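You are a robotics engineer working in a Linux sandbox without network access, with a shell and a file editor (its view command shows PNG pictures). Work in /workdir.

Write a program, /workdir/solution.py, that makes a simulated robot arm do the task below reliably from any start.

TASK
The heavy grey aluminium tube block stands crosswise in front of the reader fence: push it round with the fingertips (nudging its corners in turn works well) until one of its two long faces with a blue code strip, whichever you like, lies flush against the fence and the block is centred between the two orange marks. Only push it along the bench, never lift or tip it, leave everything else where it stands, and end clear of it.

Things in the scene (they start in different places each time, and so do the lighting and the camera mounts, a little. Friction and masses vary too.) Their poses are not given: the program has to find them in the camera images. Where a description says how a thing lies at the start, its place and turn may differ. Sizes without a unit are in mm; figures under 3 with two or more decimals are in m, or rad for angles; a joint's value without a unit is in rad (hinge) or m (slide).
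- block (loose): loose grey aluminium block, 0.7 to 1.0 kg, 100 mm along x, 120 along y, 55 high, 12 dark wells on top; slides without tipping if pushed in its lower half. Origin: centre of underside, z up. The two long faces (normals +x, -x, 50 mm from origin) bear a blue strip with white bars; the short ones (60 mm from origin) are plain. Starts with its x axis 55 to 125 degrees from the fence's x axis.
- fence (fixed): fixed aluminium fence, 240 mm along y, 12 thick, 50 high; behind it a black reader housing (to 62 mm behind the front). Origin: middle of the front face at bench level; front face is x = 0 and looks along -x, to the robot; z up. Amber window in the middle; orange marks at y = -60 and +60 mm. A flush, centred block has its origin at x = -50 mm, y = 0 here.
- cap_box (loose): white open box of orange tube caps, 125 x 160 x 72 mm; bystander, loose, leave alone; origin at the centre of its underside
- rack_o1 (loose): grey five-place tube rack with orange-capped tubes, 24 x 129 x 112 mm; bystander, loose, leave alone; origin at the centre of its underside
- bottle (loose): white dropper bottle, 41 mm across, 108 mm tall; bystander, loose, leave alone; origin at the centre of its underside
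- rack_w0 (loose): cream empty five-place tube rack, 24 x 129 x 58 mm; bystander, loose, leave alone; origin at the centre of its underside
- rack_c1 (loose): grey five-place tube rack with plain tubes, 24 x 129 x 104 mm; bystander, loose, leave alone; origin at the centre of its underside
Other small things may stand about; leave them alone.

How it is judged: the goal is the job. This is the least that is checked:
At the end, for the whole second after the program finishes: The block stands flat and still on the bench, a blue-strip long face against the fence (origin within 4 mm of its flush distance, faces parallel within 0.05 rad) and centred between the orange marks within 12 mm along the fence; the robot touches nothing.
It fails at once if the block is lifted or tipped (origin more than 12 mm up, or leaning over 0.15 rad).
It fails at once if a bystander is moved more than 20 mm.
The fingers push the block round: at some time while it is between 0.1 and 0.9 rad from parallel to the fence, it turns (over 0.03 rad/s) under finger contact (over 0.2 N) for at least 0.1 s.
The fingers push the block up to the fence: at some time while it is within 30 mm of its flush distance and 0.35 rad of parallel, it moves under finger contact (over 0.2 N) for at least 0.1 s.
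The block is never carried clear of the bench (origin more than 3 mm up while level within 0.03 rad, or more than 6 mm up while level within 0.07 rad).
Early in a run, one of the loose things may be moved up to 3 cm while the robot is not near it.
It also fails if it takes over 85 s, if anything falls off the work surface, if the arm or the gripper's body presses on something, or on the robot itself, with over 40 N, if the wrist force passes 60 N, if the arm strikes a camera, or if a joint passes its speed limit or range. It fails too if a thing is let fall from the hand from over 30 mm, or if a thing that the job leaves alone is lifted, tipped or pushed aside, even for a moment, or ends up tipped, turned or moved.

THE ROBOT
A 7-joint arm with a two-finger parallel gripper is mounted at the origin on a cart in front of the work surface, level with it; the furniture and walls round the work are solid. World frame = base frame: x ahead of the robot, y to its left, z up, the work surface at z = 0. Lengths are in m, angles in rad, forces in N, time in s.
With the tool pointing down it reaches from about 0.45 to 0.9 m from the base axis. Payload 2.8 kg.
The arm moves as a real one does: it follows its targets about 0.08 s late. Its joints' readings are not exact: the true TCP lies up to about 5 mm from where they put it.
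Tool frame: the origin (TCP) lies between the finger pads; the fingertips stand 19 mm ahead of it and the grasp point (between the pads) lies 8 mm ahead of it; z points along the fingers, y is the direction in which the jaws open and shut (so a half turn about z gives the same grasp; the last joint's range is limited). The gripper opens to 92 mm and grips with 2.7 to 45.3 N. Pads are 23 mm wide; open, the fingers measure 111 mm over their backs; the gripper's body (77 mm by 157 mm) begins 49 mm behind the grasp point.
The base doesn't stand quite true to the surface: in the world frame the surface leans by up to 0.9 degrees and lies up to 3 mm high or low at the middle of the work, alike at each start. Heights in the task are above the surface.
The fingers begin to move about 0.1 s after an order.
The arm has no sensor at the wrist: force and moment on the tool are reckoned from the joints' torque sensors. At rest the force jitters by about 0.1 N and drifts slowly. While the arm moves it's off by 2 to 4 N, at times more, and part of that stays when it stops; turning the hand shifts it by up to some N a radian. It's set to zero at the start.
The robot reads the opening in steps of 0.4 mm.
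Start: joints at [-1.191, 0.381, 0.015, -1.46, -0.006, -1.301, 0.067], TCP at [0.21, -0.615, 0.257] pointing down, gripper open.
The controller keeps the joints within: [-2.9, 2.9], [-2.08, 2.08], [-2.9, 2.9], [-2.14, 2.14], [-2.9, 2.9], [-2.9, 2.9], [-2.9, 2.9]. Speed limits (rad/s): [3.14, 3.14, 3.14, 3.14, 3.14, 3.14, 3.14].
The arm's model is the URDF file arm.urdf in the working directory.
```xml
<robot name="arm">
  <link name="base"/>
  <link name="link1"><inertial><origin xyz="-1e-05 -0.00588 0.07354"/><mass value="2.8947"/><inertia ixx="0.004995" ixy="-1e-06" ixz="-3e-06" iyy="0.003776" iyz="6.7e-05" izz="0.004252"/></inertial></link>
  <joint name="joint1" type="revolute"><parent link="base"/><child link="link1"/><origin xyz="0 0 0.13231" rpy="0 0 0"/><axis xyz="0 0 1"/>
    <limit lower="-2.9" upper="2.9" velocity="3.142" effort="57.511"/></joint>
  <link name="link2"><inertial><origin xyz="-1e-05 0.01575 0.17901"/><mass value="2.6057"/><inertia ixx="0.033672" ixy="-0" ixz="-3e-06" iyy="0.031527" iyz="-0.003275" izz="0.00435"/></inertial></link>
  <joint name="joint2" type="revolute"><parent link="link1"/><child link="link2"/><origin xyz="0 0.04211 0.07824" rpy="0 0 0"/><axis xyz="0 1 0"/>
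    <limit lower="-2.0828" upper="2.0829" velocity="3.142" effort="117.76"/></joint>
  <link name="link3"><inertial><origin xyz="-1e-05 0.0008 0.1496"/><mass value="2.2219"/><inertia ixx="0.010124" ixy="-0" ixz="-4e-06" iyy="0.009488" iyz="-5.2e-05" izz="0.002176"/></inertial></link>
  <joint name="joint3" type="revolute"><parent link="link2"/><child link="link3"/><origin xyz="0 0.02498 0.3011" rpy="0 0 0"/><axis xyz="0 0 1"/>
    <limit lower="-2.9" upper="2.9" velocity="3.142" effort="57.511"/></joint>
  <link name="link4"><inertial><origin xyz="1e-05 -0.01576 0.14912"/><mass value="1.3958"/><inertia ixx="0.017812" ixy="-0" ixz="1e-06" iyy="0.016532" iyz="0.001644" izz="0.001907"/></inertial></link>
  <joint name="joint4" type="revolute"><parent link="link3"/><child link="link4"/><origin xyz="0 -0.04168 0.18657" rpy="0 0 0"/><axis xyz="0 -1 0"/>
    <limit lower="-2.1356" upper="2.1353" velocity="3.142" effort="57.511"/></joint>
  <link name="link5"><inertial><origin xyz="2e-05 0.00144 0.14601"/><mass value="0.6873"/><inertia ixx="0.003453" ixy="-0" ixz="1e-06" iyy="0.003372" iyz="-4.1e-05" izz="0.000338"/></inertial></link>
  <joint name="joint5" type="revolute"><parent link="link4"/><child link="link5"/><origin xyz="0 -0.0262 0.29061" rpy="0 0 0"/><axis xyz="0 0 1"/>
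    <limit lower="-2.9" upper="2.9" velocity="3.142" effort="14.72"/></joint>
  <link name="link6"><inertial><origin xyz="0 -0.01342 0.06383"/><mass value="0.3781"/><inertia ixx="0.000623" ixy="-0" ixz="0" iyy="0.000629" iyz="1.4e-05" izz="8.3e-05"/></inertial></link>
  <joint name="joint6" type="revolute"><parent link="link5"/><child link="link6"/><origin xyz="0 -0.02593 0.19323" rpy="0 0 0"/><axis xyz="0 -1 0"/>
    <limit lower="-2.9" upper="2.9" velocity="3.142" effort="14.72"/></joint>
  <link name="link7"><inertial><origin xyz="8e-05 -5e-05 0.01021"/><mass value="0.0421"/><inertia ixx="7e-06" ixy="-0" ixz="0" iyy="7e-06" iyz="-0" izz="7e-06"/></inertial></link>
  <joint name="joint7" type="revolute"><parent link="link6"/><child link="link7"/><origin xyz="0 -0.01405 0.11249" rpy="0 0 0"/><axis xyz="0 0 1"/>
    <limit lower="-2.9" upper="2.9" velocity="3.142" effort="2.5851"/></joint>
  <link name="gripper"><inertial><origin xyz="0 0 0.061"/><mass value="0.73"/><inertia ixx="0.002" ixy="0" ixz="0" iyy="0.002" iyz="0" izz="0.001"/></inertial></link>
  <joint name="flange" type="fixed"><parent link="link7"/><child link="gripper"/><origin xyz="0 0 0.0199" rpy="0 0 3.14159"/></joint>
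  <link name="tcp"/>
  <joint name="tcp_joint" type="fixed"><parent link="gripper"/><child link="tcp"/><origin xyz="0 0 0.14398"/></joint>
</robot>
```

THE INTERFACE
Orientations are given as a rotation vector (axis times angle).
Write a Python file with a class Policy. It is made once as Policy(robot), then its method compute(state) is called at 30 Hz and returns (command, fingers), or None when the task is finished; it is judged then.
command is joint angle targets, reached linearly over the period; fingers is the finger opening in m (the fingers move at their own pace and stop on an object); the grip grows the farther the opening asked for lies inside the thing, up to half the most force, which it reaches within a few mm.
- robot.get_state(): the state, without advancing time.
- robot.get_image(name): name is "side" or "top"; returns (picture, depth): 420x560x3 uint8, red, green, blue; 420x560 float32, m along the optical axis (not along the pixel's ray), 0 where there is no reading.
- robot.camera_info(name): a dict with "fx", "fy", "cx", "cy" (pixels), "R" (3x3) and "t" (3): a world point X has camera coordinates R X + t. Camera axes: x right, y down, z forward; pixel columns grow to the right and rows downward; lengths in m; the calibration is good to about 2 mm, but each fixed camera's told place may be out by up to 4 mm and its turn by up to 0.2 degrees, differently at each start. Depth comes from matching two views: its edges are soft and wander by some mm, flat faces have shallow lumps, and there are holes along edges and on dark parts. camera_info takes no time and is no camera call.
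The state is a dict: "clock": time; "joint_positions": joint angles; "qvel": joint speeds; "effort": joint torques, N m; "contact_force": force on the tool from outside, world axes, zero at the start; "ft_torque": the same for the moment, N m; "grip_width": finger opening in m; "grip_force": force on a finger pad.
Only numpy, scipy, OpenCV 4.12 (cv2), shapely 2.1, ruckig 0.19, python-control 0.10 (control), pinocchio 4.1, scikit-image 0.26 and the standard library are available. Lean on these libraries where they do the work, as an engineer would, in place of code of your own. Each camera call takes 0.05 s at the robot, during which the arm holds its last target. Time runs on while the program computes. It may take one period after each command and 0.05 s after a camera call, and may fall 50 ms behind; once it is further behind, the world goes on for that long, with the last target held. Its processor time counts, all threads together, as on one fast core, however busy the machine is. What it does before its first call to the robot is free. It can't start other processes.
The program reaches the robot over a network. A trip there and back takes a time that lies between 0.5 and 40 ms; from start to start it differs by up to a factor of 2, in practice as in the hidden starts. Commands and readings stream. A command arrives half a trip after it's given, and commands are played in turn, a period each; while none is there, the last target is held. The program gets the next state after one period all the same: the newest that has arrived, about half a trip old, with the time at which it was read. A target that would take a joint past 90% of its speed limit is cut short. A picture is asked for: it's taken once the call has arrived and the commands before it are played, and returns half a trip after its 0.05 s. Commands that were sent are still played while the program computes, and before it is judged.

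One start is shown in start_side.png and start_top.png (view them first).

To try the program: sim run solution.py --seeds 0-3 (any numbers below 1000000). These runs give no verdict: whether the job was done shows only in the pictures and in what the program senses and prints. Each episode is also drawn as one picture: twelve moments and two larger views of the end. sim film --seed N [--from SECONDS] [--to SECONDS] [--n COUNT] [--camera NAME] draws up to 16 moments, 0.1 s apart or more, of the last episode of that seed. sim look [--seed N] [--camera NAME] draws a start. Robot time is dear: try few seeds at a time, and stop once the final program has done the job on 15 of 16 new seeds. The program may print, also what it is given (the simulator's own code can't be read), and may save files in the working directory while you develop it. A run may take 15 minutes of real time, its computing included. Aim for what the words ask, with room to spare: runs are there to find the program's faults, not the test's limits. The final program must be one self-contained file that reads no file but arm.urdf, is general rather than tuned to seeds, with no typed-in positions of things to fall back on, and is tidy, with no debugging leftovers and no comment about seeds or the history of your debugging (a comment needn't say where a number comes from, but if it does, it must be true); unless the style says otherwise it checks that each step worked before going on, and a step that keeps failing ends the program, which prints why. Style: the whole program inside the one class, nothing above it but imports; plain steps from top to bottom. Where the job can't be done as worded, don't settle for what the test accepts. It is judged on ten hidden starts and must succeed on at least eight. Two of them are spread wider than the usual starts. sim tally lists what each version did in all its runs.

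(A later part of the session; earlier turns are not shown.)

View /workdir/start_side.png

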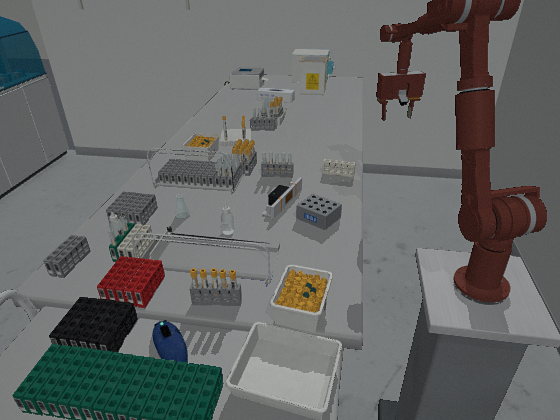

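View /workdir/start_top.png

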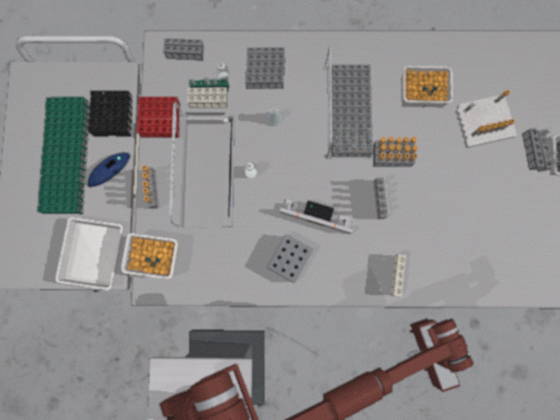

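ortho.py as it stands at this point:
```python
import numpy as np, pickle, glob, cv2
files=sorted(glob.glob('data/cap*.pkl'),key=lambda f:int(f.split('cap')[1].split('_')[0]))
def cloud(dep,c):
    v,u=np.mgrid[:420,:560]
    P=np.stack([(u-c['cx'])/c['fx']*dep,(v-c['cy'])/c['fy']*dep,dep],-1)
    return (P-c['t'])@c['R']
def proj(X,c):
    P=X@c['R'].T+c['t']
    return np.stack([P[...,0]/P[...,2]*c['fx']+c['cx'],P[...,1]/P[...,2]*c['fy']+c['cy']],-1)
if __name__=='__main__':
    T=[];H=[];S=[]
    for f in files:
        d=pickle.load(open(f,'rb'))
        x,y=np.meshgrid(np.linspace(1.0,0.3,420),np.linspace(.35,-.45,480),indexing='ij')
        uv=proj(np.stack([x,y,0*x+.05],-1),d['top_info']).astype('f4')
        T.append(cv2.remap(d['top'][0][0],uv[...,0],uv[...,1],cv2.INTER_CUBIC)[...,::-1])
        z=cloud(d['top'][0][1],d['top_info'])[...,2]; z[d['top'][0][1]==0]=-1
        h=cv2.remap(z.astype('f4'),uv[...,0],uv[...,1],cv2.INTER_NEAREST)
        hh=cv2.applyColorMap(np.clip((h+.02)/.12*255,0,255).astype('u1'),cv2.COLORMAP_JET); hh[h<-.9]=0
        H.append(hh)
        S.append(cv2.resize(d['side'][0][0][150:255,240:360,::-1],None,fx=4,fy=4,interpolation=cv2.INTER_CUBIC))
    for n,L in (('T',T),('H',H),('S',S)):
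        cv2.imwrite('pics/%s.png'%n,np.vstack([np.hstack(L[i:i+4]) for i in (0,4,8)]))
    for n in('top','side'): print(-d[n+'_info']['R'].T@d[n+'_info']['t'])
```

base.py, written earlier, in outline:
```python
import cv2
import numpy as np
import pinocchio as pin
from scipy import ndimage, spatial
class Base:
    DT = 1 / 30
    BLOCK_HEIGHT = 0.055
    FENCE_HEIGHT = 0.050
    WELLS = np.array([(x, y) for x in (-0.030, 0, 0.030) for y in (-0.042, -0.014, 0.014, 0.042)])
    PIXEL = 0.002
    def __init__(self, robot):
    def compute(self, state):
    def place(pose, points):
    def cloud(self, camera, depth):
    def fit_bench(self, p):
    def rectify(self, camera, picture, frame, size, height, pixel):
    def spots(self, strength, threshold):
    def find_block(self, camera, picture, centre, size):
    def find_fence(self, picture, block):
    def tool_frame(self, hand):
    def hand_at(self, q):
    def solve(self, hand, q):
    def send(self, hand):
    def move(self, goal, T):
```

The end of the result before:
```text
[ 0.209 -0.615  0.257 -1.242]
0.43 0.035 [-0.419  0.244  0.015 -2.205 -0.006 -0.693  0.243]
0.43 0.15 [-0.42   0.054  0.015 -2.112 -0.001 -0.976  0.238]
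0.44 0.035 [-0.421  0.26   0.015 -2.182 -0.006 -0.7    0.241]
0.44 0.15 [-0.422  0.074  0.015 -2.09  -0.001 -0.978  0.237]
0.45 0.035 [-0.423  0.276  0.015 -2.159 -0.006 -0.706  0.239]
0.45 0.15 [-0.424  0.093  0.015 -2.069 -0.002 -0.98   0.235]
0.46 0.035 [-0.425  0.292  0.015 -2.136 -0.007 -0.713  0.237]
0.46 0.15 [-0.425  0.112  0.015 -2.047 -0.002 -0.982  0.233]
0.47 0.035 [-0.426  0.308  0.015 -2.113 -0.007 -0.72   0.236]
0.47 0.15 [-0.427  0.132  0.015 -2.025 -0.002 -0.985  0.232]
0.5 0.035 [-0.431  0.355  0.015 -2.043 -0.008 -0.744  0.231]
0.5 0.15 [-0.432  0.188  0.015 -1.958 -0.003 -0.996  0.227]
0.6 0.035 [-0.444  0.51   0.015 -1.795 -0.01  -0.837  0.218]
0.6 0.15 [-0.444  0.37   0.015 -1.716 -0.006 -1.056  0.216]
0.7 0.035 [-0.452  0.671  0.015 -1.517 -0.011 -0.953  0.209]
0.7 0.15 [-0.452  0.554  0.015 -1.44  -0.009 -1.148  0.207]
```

```bash
cd /workdir; cat > e1b.py <<'E'

import pickle
np.set_printoptions(precision=4,suppress=True,linewidth=200)
class Policy(Base):
    def snap(s,name):
        pickle.dump((s.robot.get_image('side'),s.robot.camera_info('side'),s.hand_at(s.state['joint_positions'])),open('/workdir/data/%s.pkl'%name,'wb'))
    def look(s,c):
        p=s.find_block('side',s.robot.get_image('side')[0],c[:2],(.3,.3))
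        return None if p is None else p-s.off
    def arc(s,p,head,half,R,ang,z,v=.04):
        back=half+.0115
        f=np.array([*p[:2],head])
        yaw=head-np.pi*np.round((head-s.hand[3])/np.pi) if abs(s.q[6])<1 else head-np.pi*np.round((head+.4)/np.pi)
        yaw=head-np.pi*np.round((head+.4)/np.pi)
        st=s.place(f,[-back-.02,0])
        yield from s.move([*st,.16,yaw],2)
        yield from s.move([*st,z,yaw],1.5)
        yield from s.wait(.3)
        f0=s.state['contact_force'].copy()
        yield from s.move([*s.place(f,[-back+.003,0]),z,yaw],1)
        n=int(abs(R*ang)/v*30)
        for i in range(1,n+1):
            a=ang*i/n
            g=np.array([*s.place(f,[.003+R*np.sin(abs(a)),np.sign(a)*R*(1-np.cos(a))]),head+a])
            yield s.send([*s.place(g,[-back,0]),z,yaw+a])
            if i%6==0: print('  ',s.state['contact_force']-f0,s.state['ft_torque'],s.hand_at(s.state['joint_positions'])-s.hand,s.state['grip_width'])
        yield from s.wait(.3)
        yield from s.move([*s.place(g,[-back-.01,0]),z,yaw+a],.5)
        yield from s.move([*s.hand[:2],.17,yaw+a],1)
        yield from s.wait(.3)
        b=s.look(g); s.b=b
        c,sn=np.cos(g[2]),np.sin(g[2])
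        print('R',R,'ang',ang,'from',p,'exp',g,'got',b,'err',(b[:2]-g[:2])@np.array([[c,-sn],[sn,c]]),(b[2]-g[2]+np.pi/4)%(np.pi/2)-np.pi/4,s.state['clock'])
    def run(s):
        s.q=s.state['joint_positions'].copy(); s.hand=s.hand_at(s.q)
        im,dep=s.robot.get_image('top'); s.bench=s.fit_bench(s.cloud('top',dep))
        p=s.find_block('top',im,np.array([.6,0]),(.7,1.6)); fe=s.find_fence(im,p)
        s.off=0; s.off=s.look(p)-p
        print(p,fe,s.off,s.bench)
        yield from s.move([.55,-.3,.5,-.5],2)
        yield from s.move([.45,.59,.56,0],3)
        yield from s.wait(.5); s.snap('f0')
        yield from s.move([.45,.59,.56,1.57],1.5)
        yield from s.wait(.5); s.snap('f1')
        yield from s.move([.55,-.2,.4,0],3)
        z=.019+.015-.002
        yield from s.arc(p,p[2],.05,.06,.6,z)
        b=s.b
        yield from s.arc(b,b[2]%np.pi-np.pi,.05,.09,.5,z)
        b=s.b
        yield from s.arc(b,b[2]%np.pi-np.pi,.05,.04,.4,z)
E
cat base.py e1b.py > e1.py; sim run e1.py --seeds 2
```

```text
seed 2: stopped at 26.67 s: the program stopped with an error, or used up its computing time (26.67 s)
  peaks (forces smoothed over 0.04 s; joint_speed as a share of its limit): {'wrist_N': 1.67, 'joint_speed': 0.82}
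  printed:
    Traceback (most recent call last):
      File "/workdir/e1.py", line 23, in compute
        return next(self.steps, None)
      File "/workdir/e1.py", line 205, in run
        yield from s.arc(b,b[2]%np.pi-np.pi,.05,.09,.5,z)
      File "/workdir/e1.py", line 189, in arc
        print('R',R,'ang',ang,'from',p,'exp',g,'got',b,'err',(b[:2]-g[:2])@np.array([[c,-sn],[sn,c]]),(b[2]-g[2]+np.pi/4)%(np.pi/2)-np.pi/4,s.state['clock'])
                                                              ~^^^^
    TypeError: 'NoneType' object is not subscriptable
    [ 0.5135 -0.2094  0.6306] [ 0.6118 -0.2766 -0.4043] [0.0012 0.0089 0.0026] [ 0.0019 -0.0059 -0.0042]
       [-2.3061 -0.2358 -1.3046] [-0.0182  0.0505 -0.0862] [-0.0055  0.0001 -0.0002 -0.0649] 0.091758
       [-2.0422 -0.9046  0.3546] [-0.171  -0.0105 -0.0627] [-0.0054 -0.0007 -0.0002 -0.0661] 0.091758
       [-1.4415 -1.8676 -0.8559] [-0.0891  0.0631 -0.0712] [-0.0052 -0.0014 -0.0002 -0.0663] 0.091758
       [-1.5884 -1.3592 -1.5906] [-0.1025  0.0734 -0.0319] [-0.005  -0.002  -0.0002 -0.0664] 0.091758
    R 0.06 ang 0.6 from [ 0.5135 -0.2094  0.6306] exp [ 0.5371 -0.1792  1.2306] got [ 0.5393 -0.1799  1.2211] err [ 0.0001 -0.0024] -0.009560220226464411 18.525
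       [-0.6453  2.1645 -0.8043] [ 0.148  -0.0659 -0.0093] [ 0.0045  0.0034 -0.     -0.0376] 0.091758
       [-1.014   0.8766 -0.1928] [ 0.2235 -0.0076  0.0936] [ 0.0041  0.0034  0.     -0.0386] 0.091758
       [ 0.355   2.7232 -1.0407] [ 0.1239 -0.019  -0.0778] [ 0.0036  0.0036  0.0001 -0.0386] 0.091758
       [ 1.0595  1.8932 -0.8932] [ 0.1505  0.0069 -0.0182] [ 0.0031  0.0039  0.0001 -0.0386] 0.091758
       [ 0.4584  0.7718 -1.0883] [ 0.1986 -0.0217  0.0838] [ 0.0021  0.0042  0.0001 -0.0385] 0.091758
seed 2 drawn, picture: /workdir/pics/film_13_2.png
1 run
```

```bash
cd /workdir; cat > a3.py <<'E'
from ortho import *
from base import *
L=[]
for n in('f0','f1'):
    (im,dep),c,h=pickle.load(open('data/%s.pkl'%n,'rb'))
    # plane y = h[1]
    z,x=np.meshgrid(np.linspace(.09,-.04,650),np.linspace(.09,-.09,900),indexing='ij')
    uv=proj(np.stack([x+h[0],0*x+h[1]+(0.005),z+h[2]],-1),c).astype('f4')
    o=cv2.remap(im[...,::-1].copy(),uv[...,0],uv[...,1],cv2.INTER_CUBIC); o=np.clip(o*1.6,0,255).astype('u1')
    for k in range(0,900,50): o[::5,k]=(0,255,0)
    for k in range(0,650,50): o[k,::5]=(0,255,0)
    L.append(o)
cv2.imwrite('pics/F.png',np.hstack(L))
E
python a3.py
```

View /workdir/pics/F.png

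View /workdir/pics/film_13_2.png

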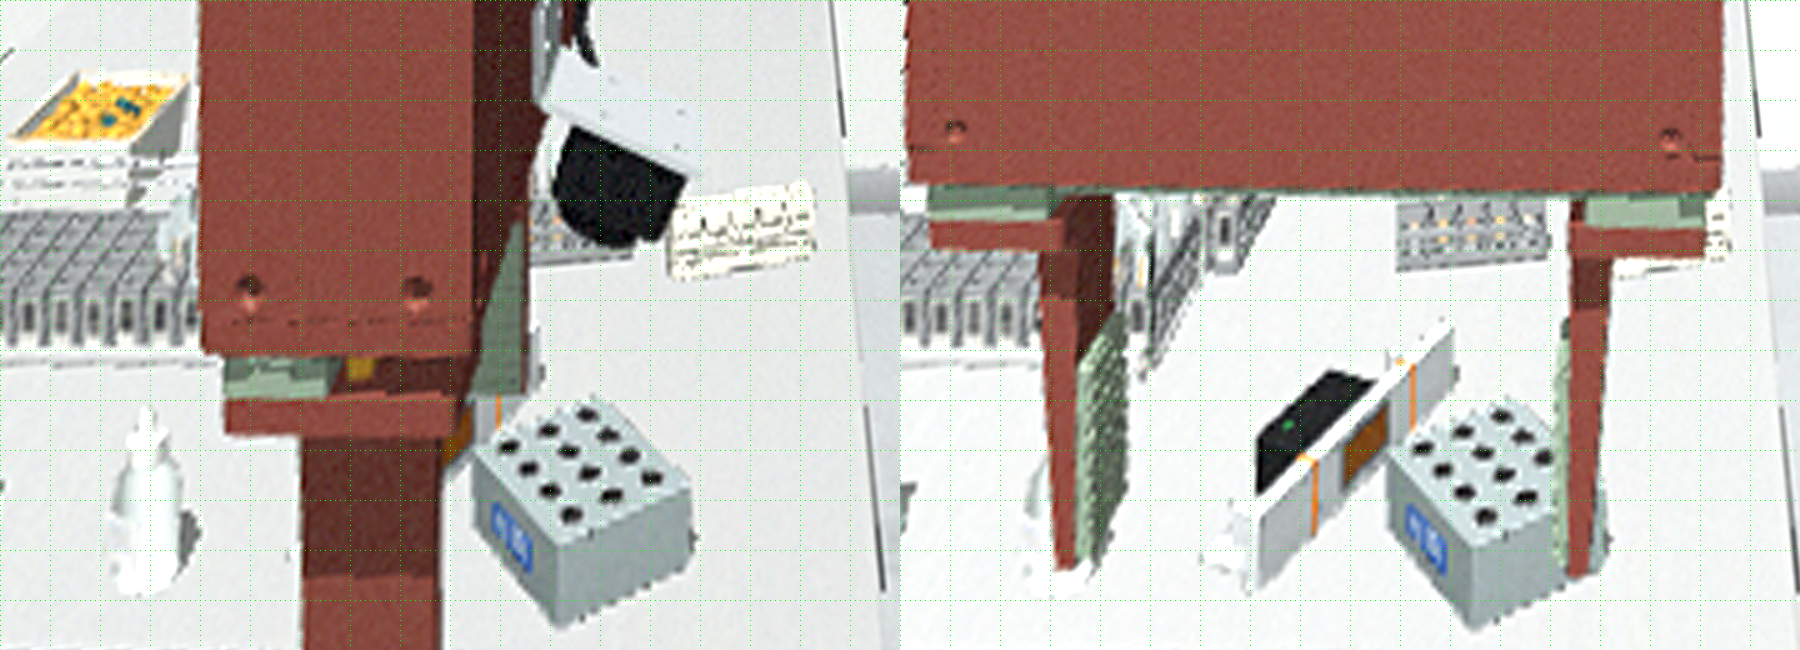

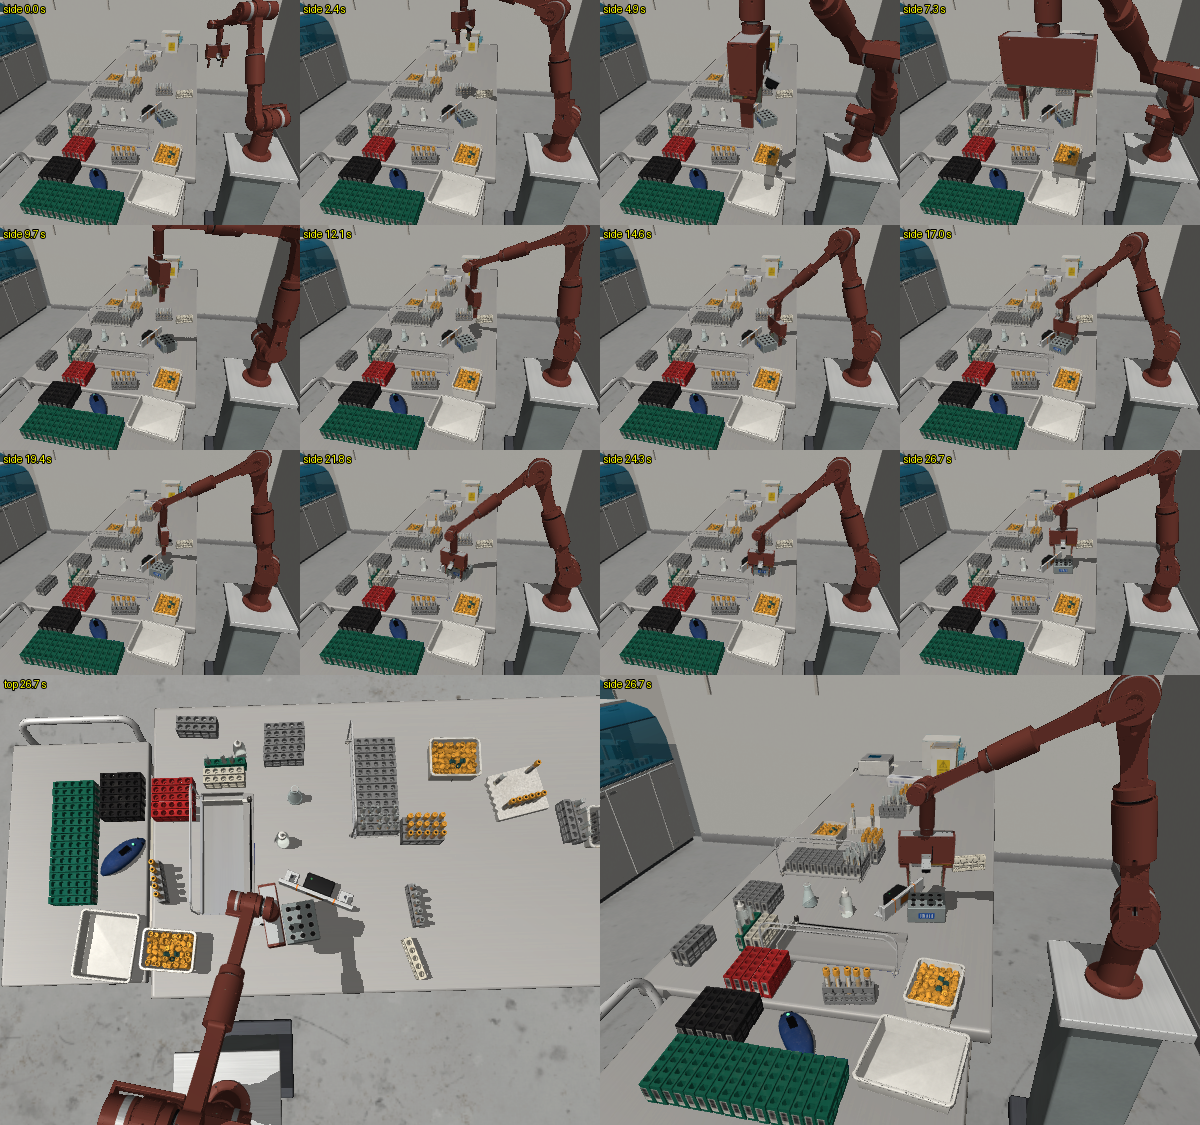

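```bash
cd /workdir; cat > solution.py <<'E'
import itertools
import os

import cv2
import numpy as np
import pinocchio as pin
import ruckig
import shapely
from scipy import ndimage, spatial


class Policy:
    """Pushes the tube block round, centres it between the marks and seats it against the fence.

    Every push is made with both fingertips on one face, so the block follows the hand along
    a straight line and then a gentle arc. A push is (face, opening, straight, turn): the push
    heads along the block's x axis turned by `face` quarter turns. Poses are (x, y, angle), in
    the fence's frame unless called world. The hand is (x, y, z, yaw, lean) in the world.
    """

    DT = 1 / 30
    LAST_PUSH_TIME = 70.0

    # The block, the fence and the robot.
    BLOCK_HALF = np.array([0.050, 0.060])
    BLOCK_HEIGHT = 0.055
    WELLS = np.array(list(itertools.product((-0.030, 0, 0.030), (-0.042, -0.014, 0.014, 0.042))))
    FENCE_HEIGHT = 0.050
    FENCE_THICKNESS = 0.012
    MARK_SPACING = 0.120
    FINGER_WIDTH = 0.023
    FINGER_THICKNESS = 0.0095
    BODY_HALF = np.array([0.050, 0.079])
    SHOULDER_HEIGHT = 0.2105
    WRIST_TO_TCP = 0.2764
    SHOULDER_TO_WRIST = 0.483  # least distance that keeps the elbow off its stop
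    OUTLINE = np.array([(-1, -1), (-1, 0), (-1, 1), (0, 1), (1, 1), (1, 0), (1, -1), (0, -1)])

    # Pushing.
    PUSH_Z = 0.034  # fingertips 15 mm above the bench
    HOVER_Z = 0.180
    LEAN = 0.04  # the tips lead, so that they touch the block low down
    STANDOFF = 0.018
    TURN_RADIUS = 0.065
    WIDE, MEDIUM, NARROW = 0.080, 0.050, 0.022
    PUSH_SPEED, TOUCH_SPEED, PUSH_ACCELERATION = 0.045, 0.007, 0.15
    STOP_FORCE = 13.0

    # Perception.
    PIXEL = 0.002
    MAP_CELL, MAP_HALF = 0.004, 0.44

    def __init__(self, robot):
        cv2.setNumThreads(1)
        self.robot = robot
        self.model = pin.buildModelFromUrdf("arm.urdf")
        self.data = self.model.createData()
        self.tcp = self.model.getFrameId("tcp")
        self.bias = np.zeros(2)  # where the fingers really are, less where they are sent
        self.opening = self.WIDE
        self.steps = self.run()

    def compute(self, state):
        self.state = state
        return next(self.steps, None)

    # ------------------------------------------------------------------ the job

    def run(self):
        self.joints = np.array(self.state["joint_positions"])
        self.hand = self.home = self.hand_at(self.joints)
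        try:
            yield from self.survey()
            for _ in range(3):
                yield from self.turn_block()
                yield from self.centre_block()
                yield from self.seat_block()
                yield from self.look_from_home()
                if self.block_is_in_place():
                    print("Done:", self.describe_block())
                    return
            raise RuntimeError("the block does not stay in place: " + self.describe_block())
        except RuntimeError as reason:
            print("Stopped:", reason)
            yield from self.rise()

    def survey(self):
        """Find the block, the fence and the bystanders, and tie the side camera to the top one."""
        for _ in range(5):
            picture, depth = self.robot.get_image("top")
            side_picture, _ = self.robot.get_image("side")
            second_picture, _ = self.robot.get_image("top")
            block = self.find_block("top", picture, (0.65, 0), (0.8, 1.8))
            if block is not None:
                again = self.find_block("top", second_picture, block[:2])
                from_side = self.find_block("side", side_picture, block[:2])
                self.fence = self.find_fence(picture, block)
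                if self.fence is not None and again is not None and self.same_pose(block, again):
                    self.offsets = {"top": np.zeros(3)}
                    if from_side is not None:
                        self.offsets["side"] = self.difference(from_side, block)
                    self.block = self.to_fence(block)
                    self.map_bench(depth)
                    return
            yield from self.wait(0.4)
        raise RuntimeError("cannot find the block and the fence")

    def turn_block(self):
        """Push the block round until its long faces are about parallel to the fence."""
        for _ in range(8):
            if abs(self.block[2]) < 0.12:
                return
            yield from self.push(self.block, self.plan_turn())
        raise RuntimeError("the block will not turn: " + self.describe_block())

    def centre_block(self):
        """Push a short face along the fence until the block is between the marks."""
        for _ in range(5):
            if abs(self.block[1]) < 0.004:
                return
            pose = self.block * (1, 1, 0)
            yield from self.push(pose, self.centring_push(pose))
        raise RuntimeError("the block will not centre: " + self.describe_block())

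    def seat_block(self):
        """Push the near long face until the fence is felt to stop the block."""
        for _ in range(3):
            pose = self.block * (1, 1, 0)
            stopped = yield from self.push(pose, self.seating_push(pose), seating=True)
            if stopped and self.gap(self.block) < 0.006:
                return
        raise RuntimeError("the block does not reach the fence: " + self.describe_block())

    def block_is_in_place(self):
        x, y, angle = self.block
        return abs(x + self.BLOCK_HALF[0]) < 0.003 and abs(y) < 0.006 and abs(angle) < 0.03

    def describe_block(self):
        x, y, angle = self.block
        return (f"block {-1000 * (x + self.BLOCK_HALF[0]):.1f} mm from flush, "
                f"{1000 * y:.1f} mm off centre, {angle:.3f} rad from parallel")

    # ------------------------------------------------------------------ one push

    def push(self, pose, push, seating=False):
        """Make one push and look at the result. Returns whether the block was felt to stop."""
        if self.state["clock"] > self.LAST_PUSH_TIME:
            raise RuntimeError("out of time: " + self.describe_block())
        if not np.isfinite(self.assess(pose[None], np.array([push]), seating)[0][0]):
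            raise RuntimeError("no room for the next push: " + self.describe_block())
        face, self.opening, straight, turn = push
        length = straight + self.TURN_RADIUS * abs(turn) + (0.020 if seating else 0)
        travel = np.linspace(-self.STANDOFF, length, 200)
        blocks, fingers = self.trace(pose, np.array(push), travel)
        hands = self.hand_path(fingers)

        # Hover over the start, and make sure that the block is still where it was.
        yield from self.move([*hands[0, :2], self.HOVER_Z, *hands[0, 3:]])
        before = self.block
        yield from self.look()
        if not self.same_pose(before, self.block) or abs(self.hand[2] - self.HOVER_Z) > 1e-3:
            return False

        # Come down beside the face.
        landed = yield from self.descend(hands[0])
        if not landed:
            print("The fingers met something on the way down.")
            yield from self.rise()
            yield from self.look_from_home()
            return False

        # Push, then back off and rise.
        gaps = np.minimum(self.gap(blocks), -self.finger_outline(fingers, self.opening)[..., 0].max(-1))
        stopped = yield from self.follow(travel, hands, gaps)
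        heading = self.hand[3] + (0 if self.hand[4] > 0 else np.pi)
        ahead = np.array([np.cos(heading), np.sin(heading), 0, 0, 0])
        yield from self.move(self.hand - 0.008 * ahead)
        yield from self.rise()
        yield from self.look()

        # Where the block has stopped shows how far the fingers really went.
        miss = self.difference(self.block, blocks[-1])
        if not stopped and abs(miss[2]) < 0.05:
            normal = self.unit(fingers[-1, 2])
            self.bias = self.bias + normal * np.clip(miss[:2] @ normal, -0.012, 0.012)
        return stopped

    def hand_path(self, fingers):
        """World hand poses for finger poses, in the half turn of the hand that suits the wrist."""
        xy = self.place(self.fence, fingers[:, :2] - self.bias)
        heading = fingers[:, 2] + self.fence[2]
        bearing = np.arctan2(xy[:, 1], xy[:, 0])
        halves = [n for n in range(-4, 5) if abs(heading + n * np.pi - bearing).max() < 2.75]
        n = min(halves, key=lambda n: abs(heading[0] + n * np.pi - self.hand[3]))
        ones = np.ones(len(xy))
        return np.c_[xy, self.PUSH_Z * ones, heading + n * np.pi, self.LEAN * (-1) ** n * ones]

    def descend(self, hand):
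        """Lower the hand, slowly from the block's top down. Returns whether the way was free."""
        yield from self.move([*hand[:2], self.BLOCK_HEIGHT + 0.032, *hand[3:]])
        yield from self.wait(0.15)
        rest = self.state["contact_force"][2]
        for command in self.move(hand, speed=0.05):
            yield command
            if self.state["contact_force"][2] - rest > self.STOP_FORCE:
                return False
        yield from self.wait(0.2)
        return True

    def follow(self, travel, hands, gaps):
        """Move along a push, closing in on the fence slowly. Returns whether force ended it."""
        closing = np.maximum(-np.gradient(gaps, travel), 1e-3)
        limits = (self.TOUCH_SPEED + 2.0 * np.maximum(gaps - 0.010, 0)) / closing
        limits = np.minimum(limits, self.PUSH_SPEED)
        rest = np.array(self.state["contact_force"])
        at, speed = travel[0], 0.0
        while at < travel[-1]:
            braking = np.sqrt(2 * self.PUSH_ACCELERATION * (travel[-1] - at))
            speed = min(speed + self.PUSH_ACCELERATION * self.DT, braking, np.interp(at, travel, limits))
            at += speed * self.DT
            yield self.command([np.interp(at, travel, column) for column in hands.T])
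            if np.linalg.norm(self.state["contact_force"] - rest) > self.STOP_FORCE:
                return True
        yield from self.wait(0.2)
        return False

    # ------------------------------------------------------------------ planning

    def plan_turn(self):
        """The first push of the cheapest way to the goal, with up to two pushes to make room."""
        options = np.array(
            [(face, self.WIDE, straight, sign * turn)
             for face in (0, 2) for straight in (0.006, 0.025)
             for turn in (0.25, 0.45, 0.65, 0.9) for sign in (-1, 1)]
            + [(face, opening, straight, 0)
               for face in range(4) for opening in (self.MEDIUM, self.NARROW)
               for straight in (0.015, 0.030, 0.050)])
        poses, costs, firsts = self.block[None], np.zeros(1), None
        best_cost, best_push = np.inf, None
        for depth in range(3):
            if depth:
                parent = np.repeat(np.arange(len(poses)), len(options))
                pushes = np.tile(options, (len(poses), 1))
                cost, poses = self.assess(poses[parent], pushes)
                costs = costs[parent] + cost
                firsts = pushes if firsts is None else firsts[parent]
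                keep = np.argsort(costs)[:600]
                keep = keep[costs[keep] + 3 < best_cost]  # three more pushes must follow
                if not len(keep):
                    break
                poses, costs, firsts = poses[keep], costs[keep], firsts[keep]
            finish_costs, finish_pushes = self.finish(poses)
            i = np.argmin(costs + finish_costs)
            if costs[i] + finish_costs[i] < best_cost:
                best_cost = costs[i] + finish_costs[i]
                best_push = finish_pushes[i] if firsts is None else firsts[i]
        if best_push is None:
            raise RuntimeError("no room to turn the block: " + self.describe_block())
        return best_push

    def finish(self, poses):
        """For each pose, the best last turning push and its cost with centring and seating."""
        angle = poses[:, 2] % np.pi
        pushes = np.stack([
            np.stack(np.broadcast_arrays(face, self.WIDE, straight, turn), -1)
            for face in (0, 2) for straight in (0.006, 0.025) for turn in (-angle, np.pi - angle)], 1)
        costs, ends = self.assess(np.repeat(poses, pushes.shape[1], 0), pushes.reshape(-1, 4))
        free = np.isfinite(costs)
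        ends = ends[free] * (1, 1, 0)
        costs[free] += self.assess(ends, self.centring_push(ends))[0]
        ends = ends * (1, 0, 0)
        costs[free] += self.assess(ends, self.seating_push(ends), seating=True)[0]
        costs = costs.reshape(len(poses), -1)
        return costs.min(1), pushes[np.arange(len(poses)), costs.argmin(1)]

    def centring_push(self, pose):
        y = pose[..., 1]
        return np.stack(np.broadcast_arrays(np.where(y < 0, 1, 3), self.MEDIUM, abs(y), 0), -1)

    def seating_push(self, pose):
        return np.stack(np.broadcast_arrays(0, self.MEDIUM, self.gap(pose), 0), -1)

    def trace(self, pose, push, travel):
        """Poses of the block and of the fingers after each `travel`; below zero is the approach."""
        x, y, angle = np.moveaxis(pose[..., None], -2, 0)
        face, _, straight, turn = np.moveaxis(push[..., None], -2, 0)
        heading = angle + face * np.pi / 2
        arc = np.maximum(travel - straight, 0)
        turned = np.sign(turn) * arc / self.TURN_RADIUS
        chord = arc * np.sinc(turned / (2 * np.pi))
        centre = (np.stack([x, y], -1) + np.clip(travel, 0, np.maximum(straight, 0))[..., None] * self.unit(heading)
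                  + chord[..., None] * self.unit(heading + turned / 2))
        behind = self.BLOCK_HALF[face.astype(int) % 2] + self.FINGER_WIDTH / 2 - np.minimum(travel, 0)
        fingers = centre - behind[..., None] * self.unit(heading + turned)
        return (np.concatenate([centre, (angle + turned)[..., None]], -1),
                np.concatenate([fingers, (heading + turned)[..., None]], -1))

    def assess(self, poses, pushes, seating=False):
        """The cost of each push, infinite where there is no room, and where it leaves the block."""
        face, opening, straight, turn = pushes.T
        length = straight + self.TURN_RADIUS * abs(turn)
        travel = np.c_[np.full(len(poses), -self.STANDOFF), length[:, None] * np.linspace(0, 1, 7)]
        blocks, fingers = self.trace(poses, pushes, travel)
        block_outline = self.place(blocks[..., None, :], self.OUTLINE * self.BLOCK_HALF)
        finger_outline = self.finger_outline(fingers, opening[:, None])
        body_outline = self.place(fingers[..., None, :], self.OUTLINE * self.BODY_HALF)
        gaps = self.gap(blocks)
        reach = np.linalg.norm(self.place(self.fence, fingers[..., :2]), axis=-1)

        # Each margin with the least that is allowed and what is wanted. A block that already
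        # stands close to the fence need only come no closer.
        spare_gap = gaps.min(1) + np.maximum(0.020 - gaps[:, 0], 0)
        margins = [
            (-finger_outline[..., 0].max((1, 2)), 0.005, 0.018),
            (self.distance("things", finger_outline), 0.010, 0.045),
            (self.distance("things", block_outline), 0.005, 0.045),
            (self.distance("tall things", body_outline), 0.020, 0.060),
            (self.distance("edge", blocks[..., None, :2]), 0.050, 0.090),
            (reach.min(1), 0.415, 0.470),
        ]
        cost = 1 + length / 0.15 + 0.5 * (opening < self.MEDIUM)
        if not seating:
            margins.append((spare_gap, 0.005, 0.018))
            cost[gaps.min(1) < np.minimum(0.002, gaps[:, 0] - 0.001)] = np.inf
        for margin, least, wanted in margins:
            cost += 2 * np.maximum((wanted - margin) / (wanted - least), 0) ** 2
            cost[margin < least] = np.inf
        cost[abs(turn) > 2.2] = np.inf
        return cost, blocks[:, -1]

    def gap(self, pose):
        """Distance from the block's nearest corner to the line of the fence."""
        return -pose[..., 0] - abs(self.unit(pose[..., 2])) @ self.BLOCK_HALF

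    def finger_outline(self, fingers, opening):
        half = np.stack(np.broadcast_arrays(self.FINGER_WIDTH / 2, opening / 2 + self.FINGER_THICKNESS), -1)
        return self.place(fingers[..., None, :], self.OUTLINE[::2] * half[..., None, :])

    def distance(self, name, points):
        """For each push, the least distance from its points to what the named map shows."""
        grid = self.maps[name]
        cells = np.clip(np.rint((points + self.MAP_HALF) / self.MAP_CELL).astype(int), 0, len(grid) - 1)
        return grid[cells[..., 0], cells[..., 1]].min((1, 2))

    # ------------------------------------------------------------------ seeing

    def look(self):
        """Find the block from under the hovering hand or, failing that, with the arm out of the way."""
        yield from self.wait(0.1)
        if not any(self.track_block(camera, self.robot.get_image(camera)[0]) for camera in self.offsets):
            yield from self.look_from_home()

    def look_from_home(self):
        yield from self.move(self.home)
        for _ in range(3):
            yield from self.wait(0.2)
            picture, depth = self.robot.get_image("top")
            if self.track_block("top", picture):
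                self.map_bench(depth)
                return
        raise RuntimeError("lost sight of the block")

    def track_block(self, camera, picture):
        found = self.find_block(camera, picture, self.place(self.fence, (-0.12, 0)), (0.44, 0.50))
        if found is not None:
            self.block = self.to_fence(found - self.offsets[camera])
        return found is not None

    def find_block(self, camera, picture, centre, size=(0.26, 0.26)):
        """World pose of the block, from the grid of dark wells on its top, or None."""
        view, corner = self.plan_view(camera, picture, (*centre, 0), size, self.BLOCK_HEIGHT, self.PIXEL)
        grey = cv2.GaussianBlur(view.mean(2), (0, 0), 1.0)
        around = cv2.morphologyEx(grey, cv2.MORPH_CLOSE, cv2.getStructuringElement(cv2.MORPH_ELLIPSE, (13, 13)))
        darkness = 1 - grey / np.maximum(around, 10)
        for threshold in (0.3, 0.18):
            spots = self.spots(darkness, threshold, 10, 130) * self.PIXEL + corner + centre
            if len(spots) < 10:
                continue
            tree = spatial.cKDTree(spots)
            for a, b in spots[tree.query_pairs(0.033, output_type="ndarray")]:
                # Try the pair as the two middle wells.
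                pose = np.array([*(a + b) / 2, np.arctan2(a[0] - b[0], b[1] - a[1])])
                for tolerance in (0.010, 0.003):
                    miss, index = tree.query(self.place(pose, self.WELLS))
                    seen = miss < tolerance
                    if seen.sum() < 10:
                        break
                    pose = self.fit_pose(self.WELLS[seen], spots[index[seen]])
                else:
                    return pose
        return None

    def find_fence(self, picture, block):
        """World pose of the fence, from two orange marks with the black housing behind, or None."""
        view, corner = self.plan_view("top", picture, (*block[:2], 0), (0.6, 0.6), self.FENCE_HEIGHT, self.PIXEL)
        orange = cv2.GaussianBlur((view[..., 0] - view[..., 2]) / (view.mean(2) + 20), (0, 0), 0.8)
        orange = cv2.morphologyEx(orange, cv2.MORPH_TOPHAT, np.ones((11, 11), np.uint8))
        marks = self.spots(orange, 0.12, 3, 100) * self.PIXEL + corner + block[:2]
        best_darkness, best = 0.65, None
        for left, right in itertools.permutations(marks, 2):
            along = left - right
            pose = np.array([*(left + right) / 2, np.arctan2(-along[0], along[1])])
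            if abs(np.hypot(*along) - self.MARK_SPACING) > 0.006 or self.unit(pose[2]) @ (pose[:2] - block[:2]) < 0:
                continue
            view, _ = self.plan_view("top", picture, pose, (0.12, 0.24), self.FENCE_HEIGHT, 0.001)
            grey = view.mean(2)  # 1 mm pixels; the middle of the marks is at row 60, column 120
            darkness = np.percentile(grey[77:109, 85:156], 90) / np.percentile(grey[59:64, 10:-10].mean(0), 20)
            if darkness < best_darkness:
                best_darkness, best = darkness, (pose, grey)
        if best is None:
            return None

        # The bright top's front edge gives the angle, its edge against the housing the distance.
        pose, grey = best
        columns = np.r_[8:52, 69:172, 189:233]
        front = self.edge_rows(grey[49:64, columns])
        slope = np.polyfit(columns, front, 1)[0]
        back = self.edge_rows(-grey[60:78, 84:157]).mean() * 0.001
        return np.array([*self.place(pose, (back - self.FENCE_THICKNESS, 0)), pose[2] - slope])

    def map_bench(self, depth):
        """Maps of the distance to bystanders, to those that the gripper's body could meet and to the edge."""
        info = self.robot.camera_info("top")
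        v, u = np.nonzero(depth)
        rays = np.c_[(u - info["cx"]) / info["fx"], (v - info["cy"]) / info["fy"], np.ones(len(u))]
        points = (rays * depth[v, u, None] - info["t"]) @ np.asarray(info["R"])
        xy, z = self.place((0, 0, -self.fence[2]), points[:, :2] - self.fence[:2]), points[:, 2]
        near = (abs(xy).max(1) < self.MAP_HALF) & (z > -0.025) & (z < 0.2)
        xy, z = xy[near], z[near]

        plane = np.c_[xy, np.ones(len(xy))]
        height = z
        for band in (0.02, 0.008, 0.005):
            flat = abs(height) < band
            height = z - plane @ np.linalg.lstsq(plane[flat], z[flat], rcond=None)[0]

        block = shapely.Polygon(self.place(self.block, self.OUTLINE * self.BLOCK_HALF))
        known = block.union(shapely.box(0, -0.12, 0.062, 0.12)).buffer(0.018)
        height[shapely.contains_xy(known, xy)] = 0
        size = round(2 * self.MAP_HALF / self.MAP_CELL) + 1
        grid = np.full((size, size), -1.0)
        np.maximum.at(grid, tuple(np.rint((xy + self.MAP_HALF) / self.MAP_CELL).astype(int).T), height)
        grid = ndimage.median_filter(grid, 3)
        bench = ndimage.binary_fill_holes(ndimage.binary_closing(grid > -1, iterations=3))
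        free = {"things": grid < 0.011, "tall things": grid < 0.045, "edge": bench}
        self.maps = {name: ndimage.distance_transform_edt(cells) * self.MAP_CELL for name, cells in free.items()}

    def plan_view(self, camera, picture, frame, size, height, pixel):
        """The picture redrawn on a level plane, rows along the frame's x, and its first pixel's place."""
        info = self.robot.camera_info(camera)
        shape = np.rint(np.array(size) / pixel).astype(int) + 1
        corner = -(shape - 1) / 2 * pixel
        xy = self.place(frame, corner + pixel * np.array([(0, 0), (0, 1), (1, 0)]))
        first, next_column, next_row = np.c_[xy, np.full(3, height)] @ np.asarray(info["R"]).T + info["t"]
        lens = np.array([(info["fx"], 0, info["cx"]), (0, info["fy"], info["cy"]), (0, 0, 1)])
        view = cv2.warpPerspective(
            picture.astype(np.float32), lens @ np.c_[next_column - first, next_row - first, first],
            (int(shape[1]), int(shape[0])), flags=cv2.INTER_CUBIC | cv2.WARP_INVERSE_MAP,
            borderMode=cv2.BORDER_REPLICATE)
        return view, corner

    @staticmethod
    def spots(strength, threshold, least_area, most_area):
        """Weighted centres (row, column) of the patches that are stronger than the threshold."""
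        labels, _ = ndimage.label(strength > threshold)
        area = np.bincount(labels.ravel())[1:]
        chosen = 1 + np.flatnonzero((area >= least_area) & (area <= most_area))
        return np.reshape(ndimage.center_of_mass(strength - threshold, labels, chosen), (-1, 2))

    @staticmethod
    def edge_rows(strip):
        """For each column, the fractional row at which the strip brightens."""
        rise = np.maximum(np.diff(strip, axis=0), 0) ** 2 + 1e-9
        return (np.arange(len(rise)) + 0.5) @ rise / rise.sum(0)

    # ------------------------------------------------------------------ moving

    def wait(self, seconds):
        for _ in range(round(seconds / self.DT)):
            yield self.joints.copy(), self.opening

    def rise(self):
        yield from self.move([*self.hand[:2], max(self.hand[2], self.HOVER_Z), *self.hand[3:]])

    def move(self, goal, speed=0.35):
        """Move the hand smoothly along a straight line."""
        request = ruckig.InputParameter(5)
        request.current_position, request.target_position = list(self.hand), list(goal)
        request.max_velocity = [speed, speed, speed, 1.6, 0.3]
        request.max_acceleration = [1.0, 1.0, 1.0, 4.0, 1.0]
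        request.max_jerk = [8.0, 8.0, 8.0, 30.0, 8.0]
        request.synchronization = ruckig.Synchronization.Phase
        trajectory = ruckig.Trajectory(5)
        ruckig.Ruckig(5).calculate(request, trajectory)
        for time in np.arange(0, trajectory.duration, self.DT) + self.DT:
            yield self.command(trajectory.at_time(min(time, trajectory.duration))[0])

    def command(self, hand):
        """Joint targets for a hand pose. Joint 3 stays put, which leaves six joints to solve for."""
        goal = self.tool_frame(hand)
        joints, moving = self.joints.copy(), [0, 1, 3, 4, 5, 6]
        for _ in range(10):
            pin.framesForwardKinematics(self.model, self.data, joints)
            error = pin.log6(self.data.oMf[self.tcp].actInv(goal)).vector
            if abs(error).max() < 1e-5:
                break
            jacobian = pin.computeFrameJacobian(self.model, self.data, joints, self.tcp, pin.LOCAL)
            joints[moving] += np.linalg.solve(jacobian[:, moving], error)
        if abs(error).max() > 1e-3 or np.any(abs(joints) > self.model.upperPositionLimit - 0.01):
            raise RuntimeError("the arm cannot reach the next pose")
        self.hand, self.joints = np.array(hand), joints
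        return joints.copy(), self.opening

    def tool_frame(self, hand):
        """The tool points down but for its lean, and slants inward where the elbow can fold no more."""
        x, y, z, yaw, lean = hand
        slant = lean * self.unit(yaw)
        wrist = np.array([x, y]) - self.WRIST_TO_TCP * slant
        rise = z + self.WRIST_TO_TCP - self.SHOULDER_HEIGHT
        lacking = np.sqrt(self.SHOULDER_TO_WRIST ** 2 - rise ** 2) - np.hypot(*wrist)
        slant -= max(lacking, 0) / self.WRIST_TO_TCP * wrist / np.hypot(*wrist)
        rotation = pin.exp3(np.array([slant[1], -slant[0], 0])) @ pin.rpy.rpyToMatrix(np.pi, 0, yaw)
        lower_tip = abs(rotation[2, 1]) * self.WIDE / 2
        return pin.SE3(rotation, np.array([x, y, z + lower_tip]))

    def hand_at(self, joints):
        pin.framesForwardKinematics(self.model, self.data, joints)
        frame = self.data.oMf[self.tcp]
        return np.array([*frame.translation, np.arctan2(frame.rotation[1, 0], frame.rotation[0, 0]), 0])

    # ------------------------------------------------------------------ plane geometry

    @staticmethod
    def unit(angle):
        return np.stack([np.cos(angle), np.sin(angle)], -1)

    @staticmethod
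    def place(pose, points):
        """Points given in the frame of a pose, in the frame that the pose is given in."""
        pose, points = np.asarray(pose), np.asarray(points)
        c, s, x, y = np.cos(pose[..., 2]), np.sin(pose[..., 2]), points[..., 0], points[..., 1]
        return np.stack([c * x - s * y, s * x + c * y], -1) + pose[..., :2]

    @staticmethod
    def difference(a, b):
        """a - b for poses of the block, which looks the same after half a turn."""
        x, y, angle = a - b
        return np.array([x, y, (angle + np.pi / 2) % np.pi - np.pi / 2])

    def same_pose(self, a, b):
        x, y, angle = self.difference(a, b)
        return np.hypot(x, y) < 0.004 and abs(angle) < 0.05

    def to_fence(self, block):
        x, y, angle = self.difference(block, self.fence)
        return np.array([*self.place((0, 0, -self.fence[2]), (x, y)), angle])

    def fit_pose(self, model, seen):
        """The pose that best lays the model points on the seen ones."""
        moments = (model - model.mean(0)).T @ (seen - seen.mean(0))
        angle = np.arctan2(moments[0, 1] - moments[1, 0], np.trace(moments))
        return np.array([*seen.mean(0) - self.place((0, 0, angle), model.mean(0)), angle])
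E
sed -i '/^import os$/d' solution.py
cat > off.py <<'E'
from ortho import *
from solution import Policy
import time
np.set_printoptions(precision=4,suppress=True,linewidth=200)
class R:
    def __init__(s,d): s.d=d; s.k=0
    def camera_info(s,n): return s.d[n+'_info']
    def get_image(s,n): s.k+=1; return s.d[n][s.k%3]
def load(f):
    d=pickle.load(open(f,'rb')); p=Policy(R(d)); p.state=d['st']; p.joints=d['st']['joint_positions']; p.hand=p.hand_at(p.joints)
    list(p.survey()); return p
if __name__=='__main__':
  M=[]
  for f in files:
    t=time.time(); p=load(f); t1=time.time()-t
    print(p.fence,p.block,p.offsets.get('side'),'%.2f'%t1)
    M.append(np.stack([np.clip(p.maps[k]*2000,0,255) for k in p.maps],-1).astype('u1')[::-1,::-1].repeat(2,0).repeat(2,1))
    while abs(p.block[2])>.12:
        t=time.time(); u=p.plan_turn(); c,e=p.assess(p.block[None],u[None]); p.block=p.difference(e[0],np.zeros(3)); print('    ',u,c,p.block,'%.2f'%(time.time()-t))
  cv2.imwrite('pics/M.png',np.vstack([np.hstack(M[i:i+4]) for i in (0,4,8)]))
E
python off.py
```

View /workdir/pics/M.png

```text
[ 0.5913 -0.2856 -0.4429] [-0.1081  0.0414 -1.2989] [-0.0055  0.0115  0.0077] 0.18
     [ 0.     0.08   0.006 -0.9  ] [1.6954] [-0.1165 -0.02    0.9427] 0.09
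     [ 0.      0.08    0.006  -0.9427] [2.1435] [-0.0603  0.0117  0.    ] 0.02
[ 0.6521 -0.2564 -0.1564] [-0.136  -0.0063  1.1611] [ 0.0004 -0.0033 -0.0049] 0.16
     [2.     0.08   0.006  1.9805] [1.8982] [-0.0788 -0.1026  0.    ] 0.04
[ 0.636  -0.2869  0.023 ] [-0.1282 -0.0078  1.4594] [ 0.0018 -0.0088  0.0071] 0.15
     [ 0.      0.08    0.006  -1.4594] [1.9793] [-0.0629  0.056   0.    ] 0.04
[ 0.6115 -0.2766 -0.4046] [-0.1167  0.0231  1.0363] [0.0009 0.0121 0.0009] 0.11
     [2.     0.08   0.006  2.1053] [2.8543] [-0.0638 -0.0802  0.    ] 0.03
[ 0.5992 -0.3568 -0.412 ] [-0.1161 -0.0121  1.1803] [0.0065 0.0038 0.0072] 0.13
     [2.   0.05 0.03 0.  ] [1.2] [-0.1275 -0.0398  1.1803] 0.04
     [ 0.      0.08    0.006  -1.1803] [1.914] [-0.0651  0.006   0.    ] 0.00
[ 0.6301 -0.2644 -0.308 ] [-0.1378 -0.0112  1.0225] [ 0.0011 -0.0001  0.0019] 0.13
     [ 0.      0.08    0.006  -1.0225] [1.4831] [-0.0792  0.0251  0.    ] 0.03
[ 0.6079 -0.2877 -0.2597] [-0.1009  0.0136  1.3645] [-0.0017  0.0032 -0.0049] 0.12
     [ 2.     0.08   0.006 -0.65 ] [1.3217] [-0.1231 -0.0281  0.7145] 0.02
     [ 0.      0.08    0.006  -0.7145] [1.3496] [-0.076  -0.0082  0.    ] 0.00
[ 0.5649 -0.2497 -0.3341] [-0.1284  0.0378 -1.1857] [-0.0013  0.0002 -0.0004] 0.11
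     [0.     0.08   0.006  1.1857] [1.6696] [-0.0659 -0.0084  0.    ] 0.00
[ 0.6282 -0.2645 -0.377 ] [-0.1195 -0.0364 -1.1608] [-0.0004  0.0057  0.0014] 0.17
     [2.    0.08  0.006 0.45 ] [1.235] [-0.1391 -0.0076 -0.7108] 0.04
     [0.     0.08   0.006  0.7108] [1.348] [-0.0921 -0.0272  0.    ] 0.00
[ 0.5649 -0.3288 -0.0554] [-0.1059 -0.0106  1.4157] [ 0.0004 -0.0138  0.0043] 0.17
     [0.    0.08  0.006 0.9  ] [1.43] [-0.1214  0.0495 -0.8259] 0.06
     [0.     0.08   0.006  0.8259] [1.697] [-0.0696  0.0241  0.    ] 0.00
[ 0.5236 -0.3933 -0.4347] [-0.1349  0.0428  1.1261] [ 0.0138 -0.0028  0.0034] 0.17
     [ 0.      0.08    0.006  -1.1261] [1.528] [-0.0737  0.0853  0.    ] 0.02
[ 0.5738 -0.3294 -0.0617] [-0.1119  0.042  -1.0723] [-0.0026  0.0129  0.0129] 0.17
     [2.   0.05 0.03 0.  ] [1.2] [-0.1262  0.0683 -1.0723] 0.05
     [0.     0.08   0.006  1.0723] [1.6698] [-0.0662  0.0291  0.    ] 0.00
```

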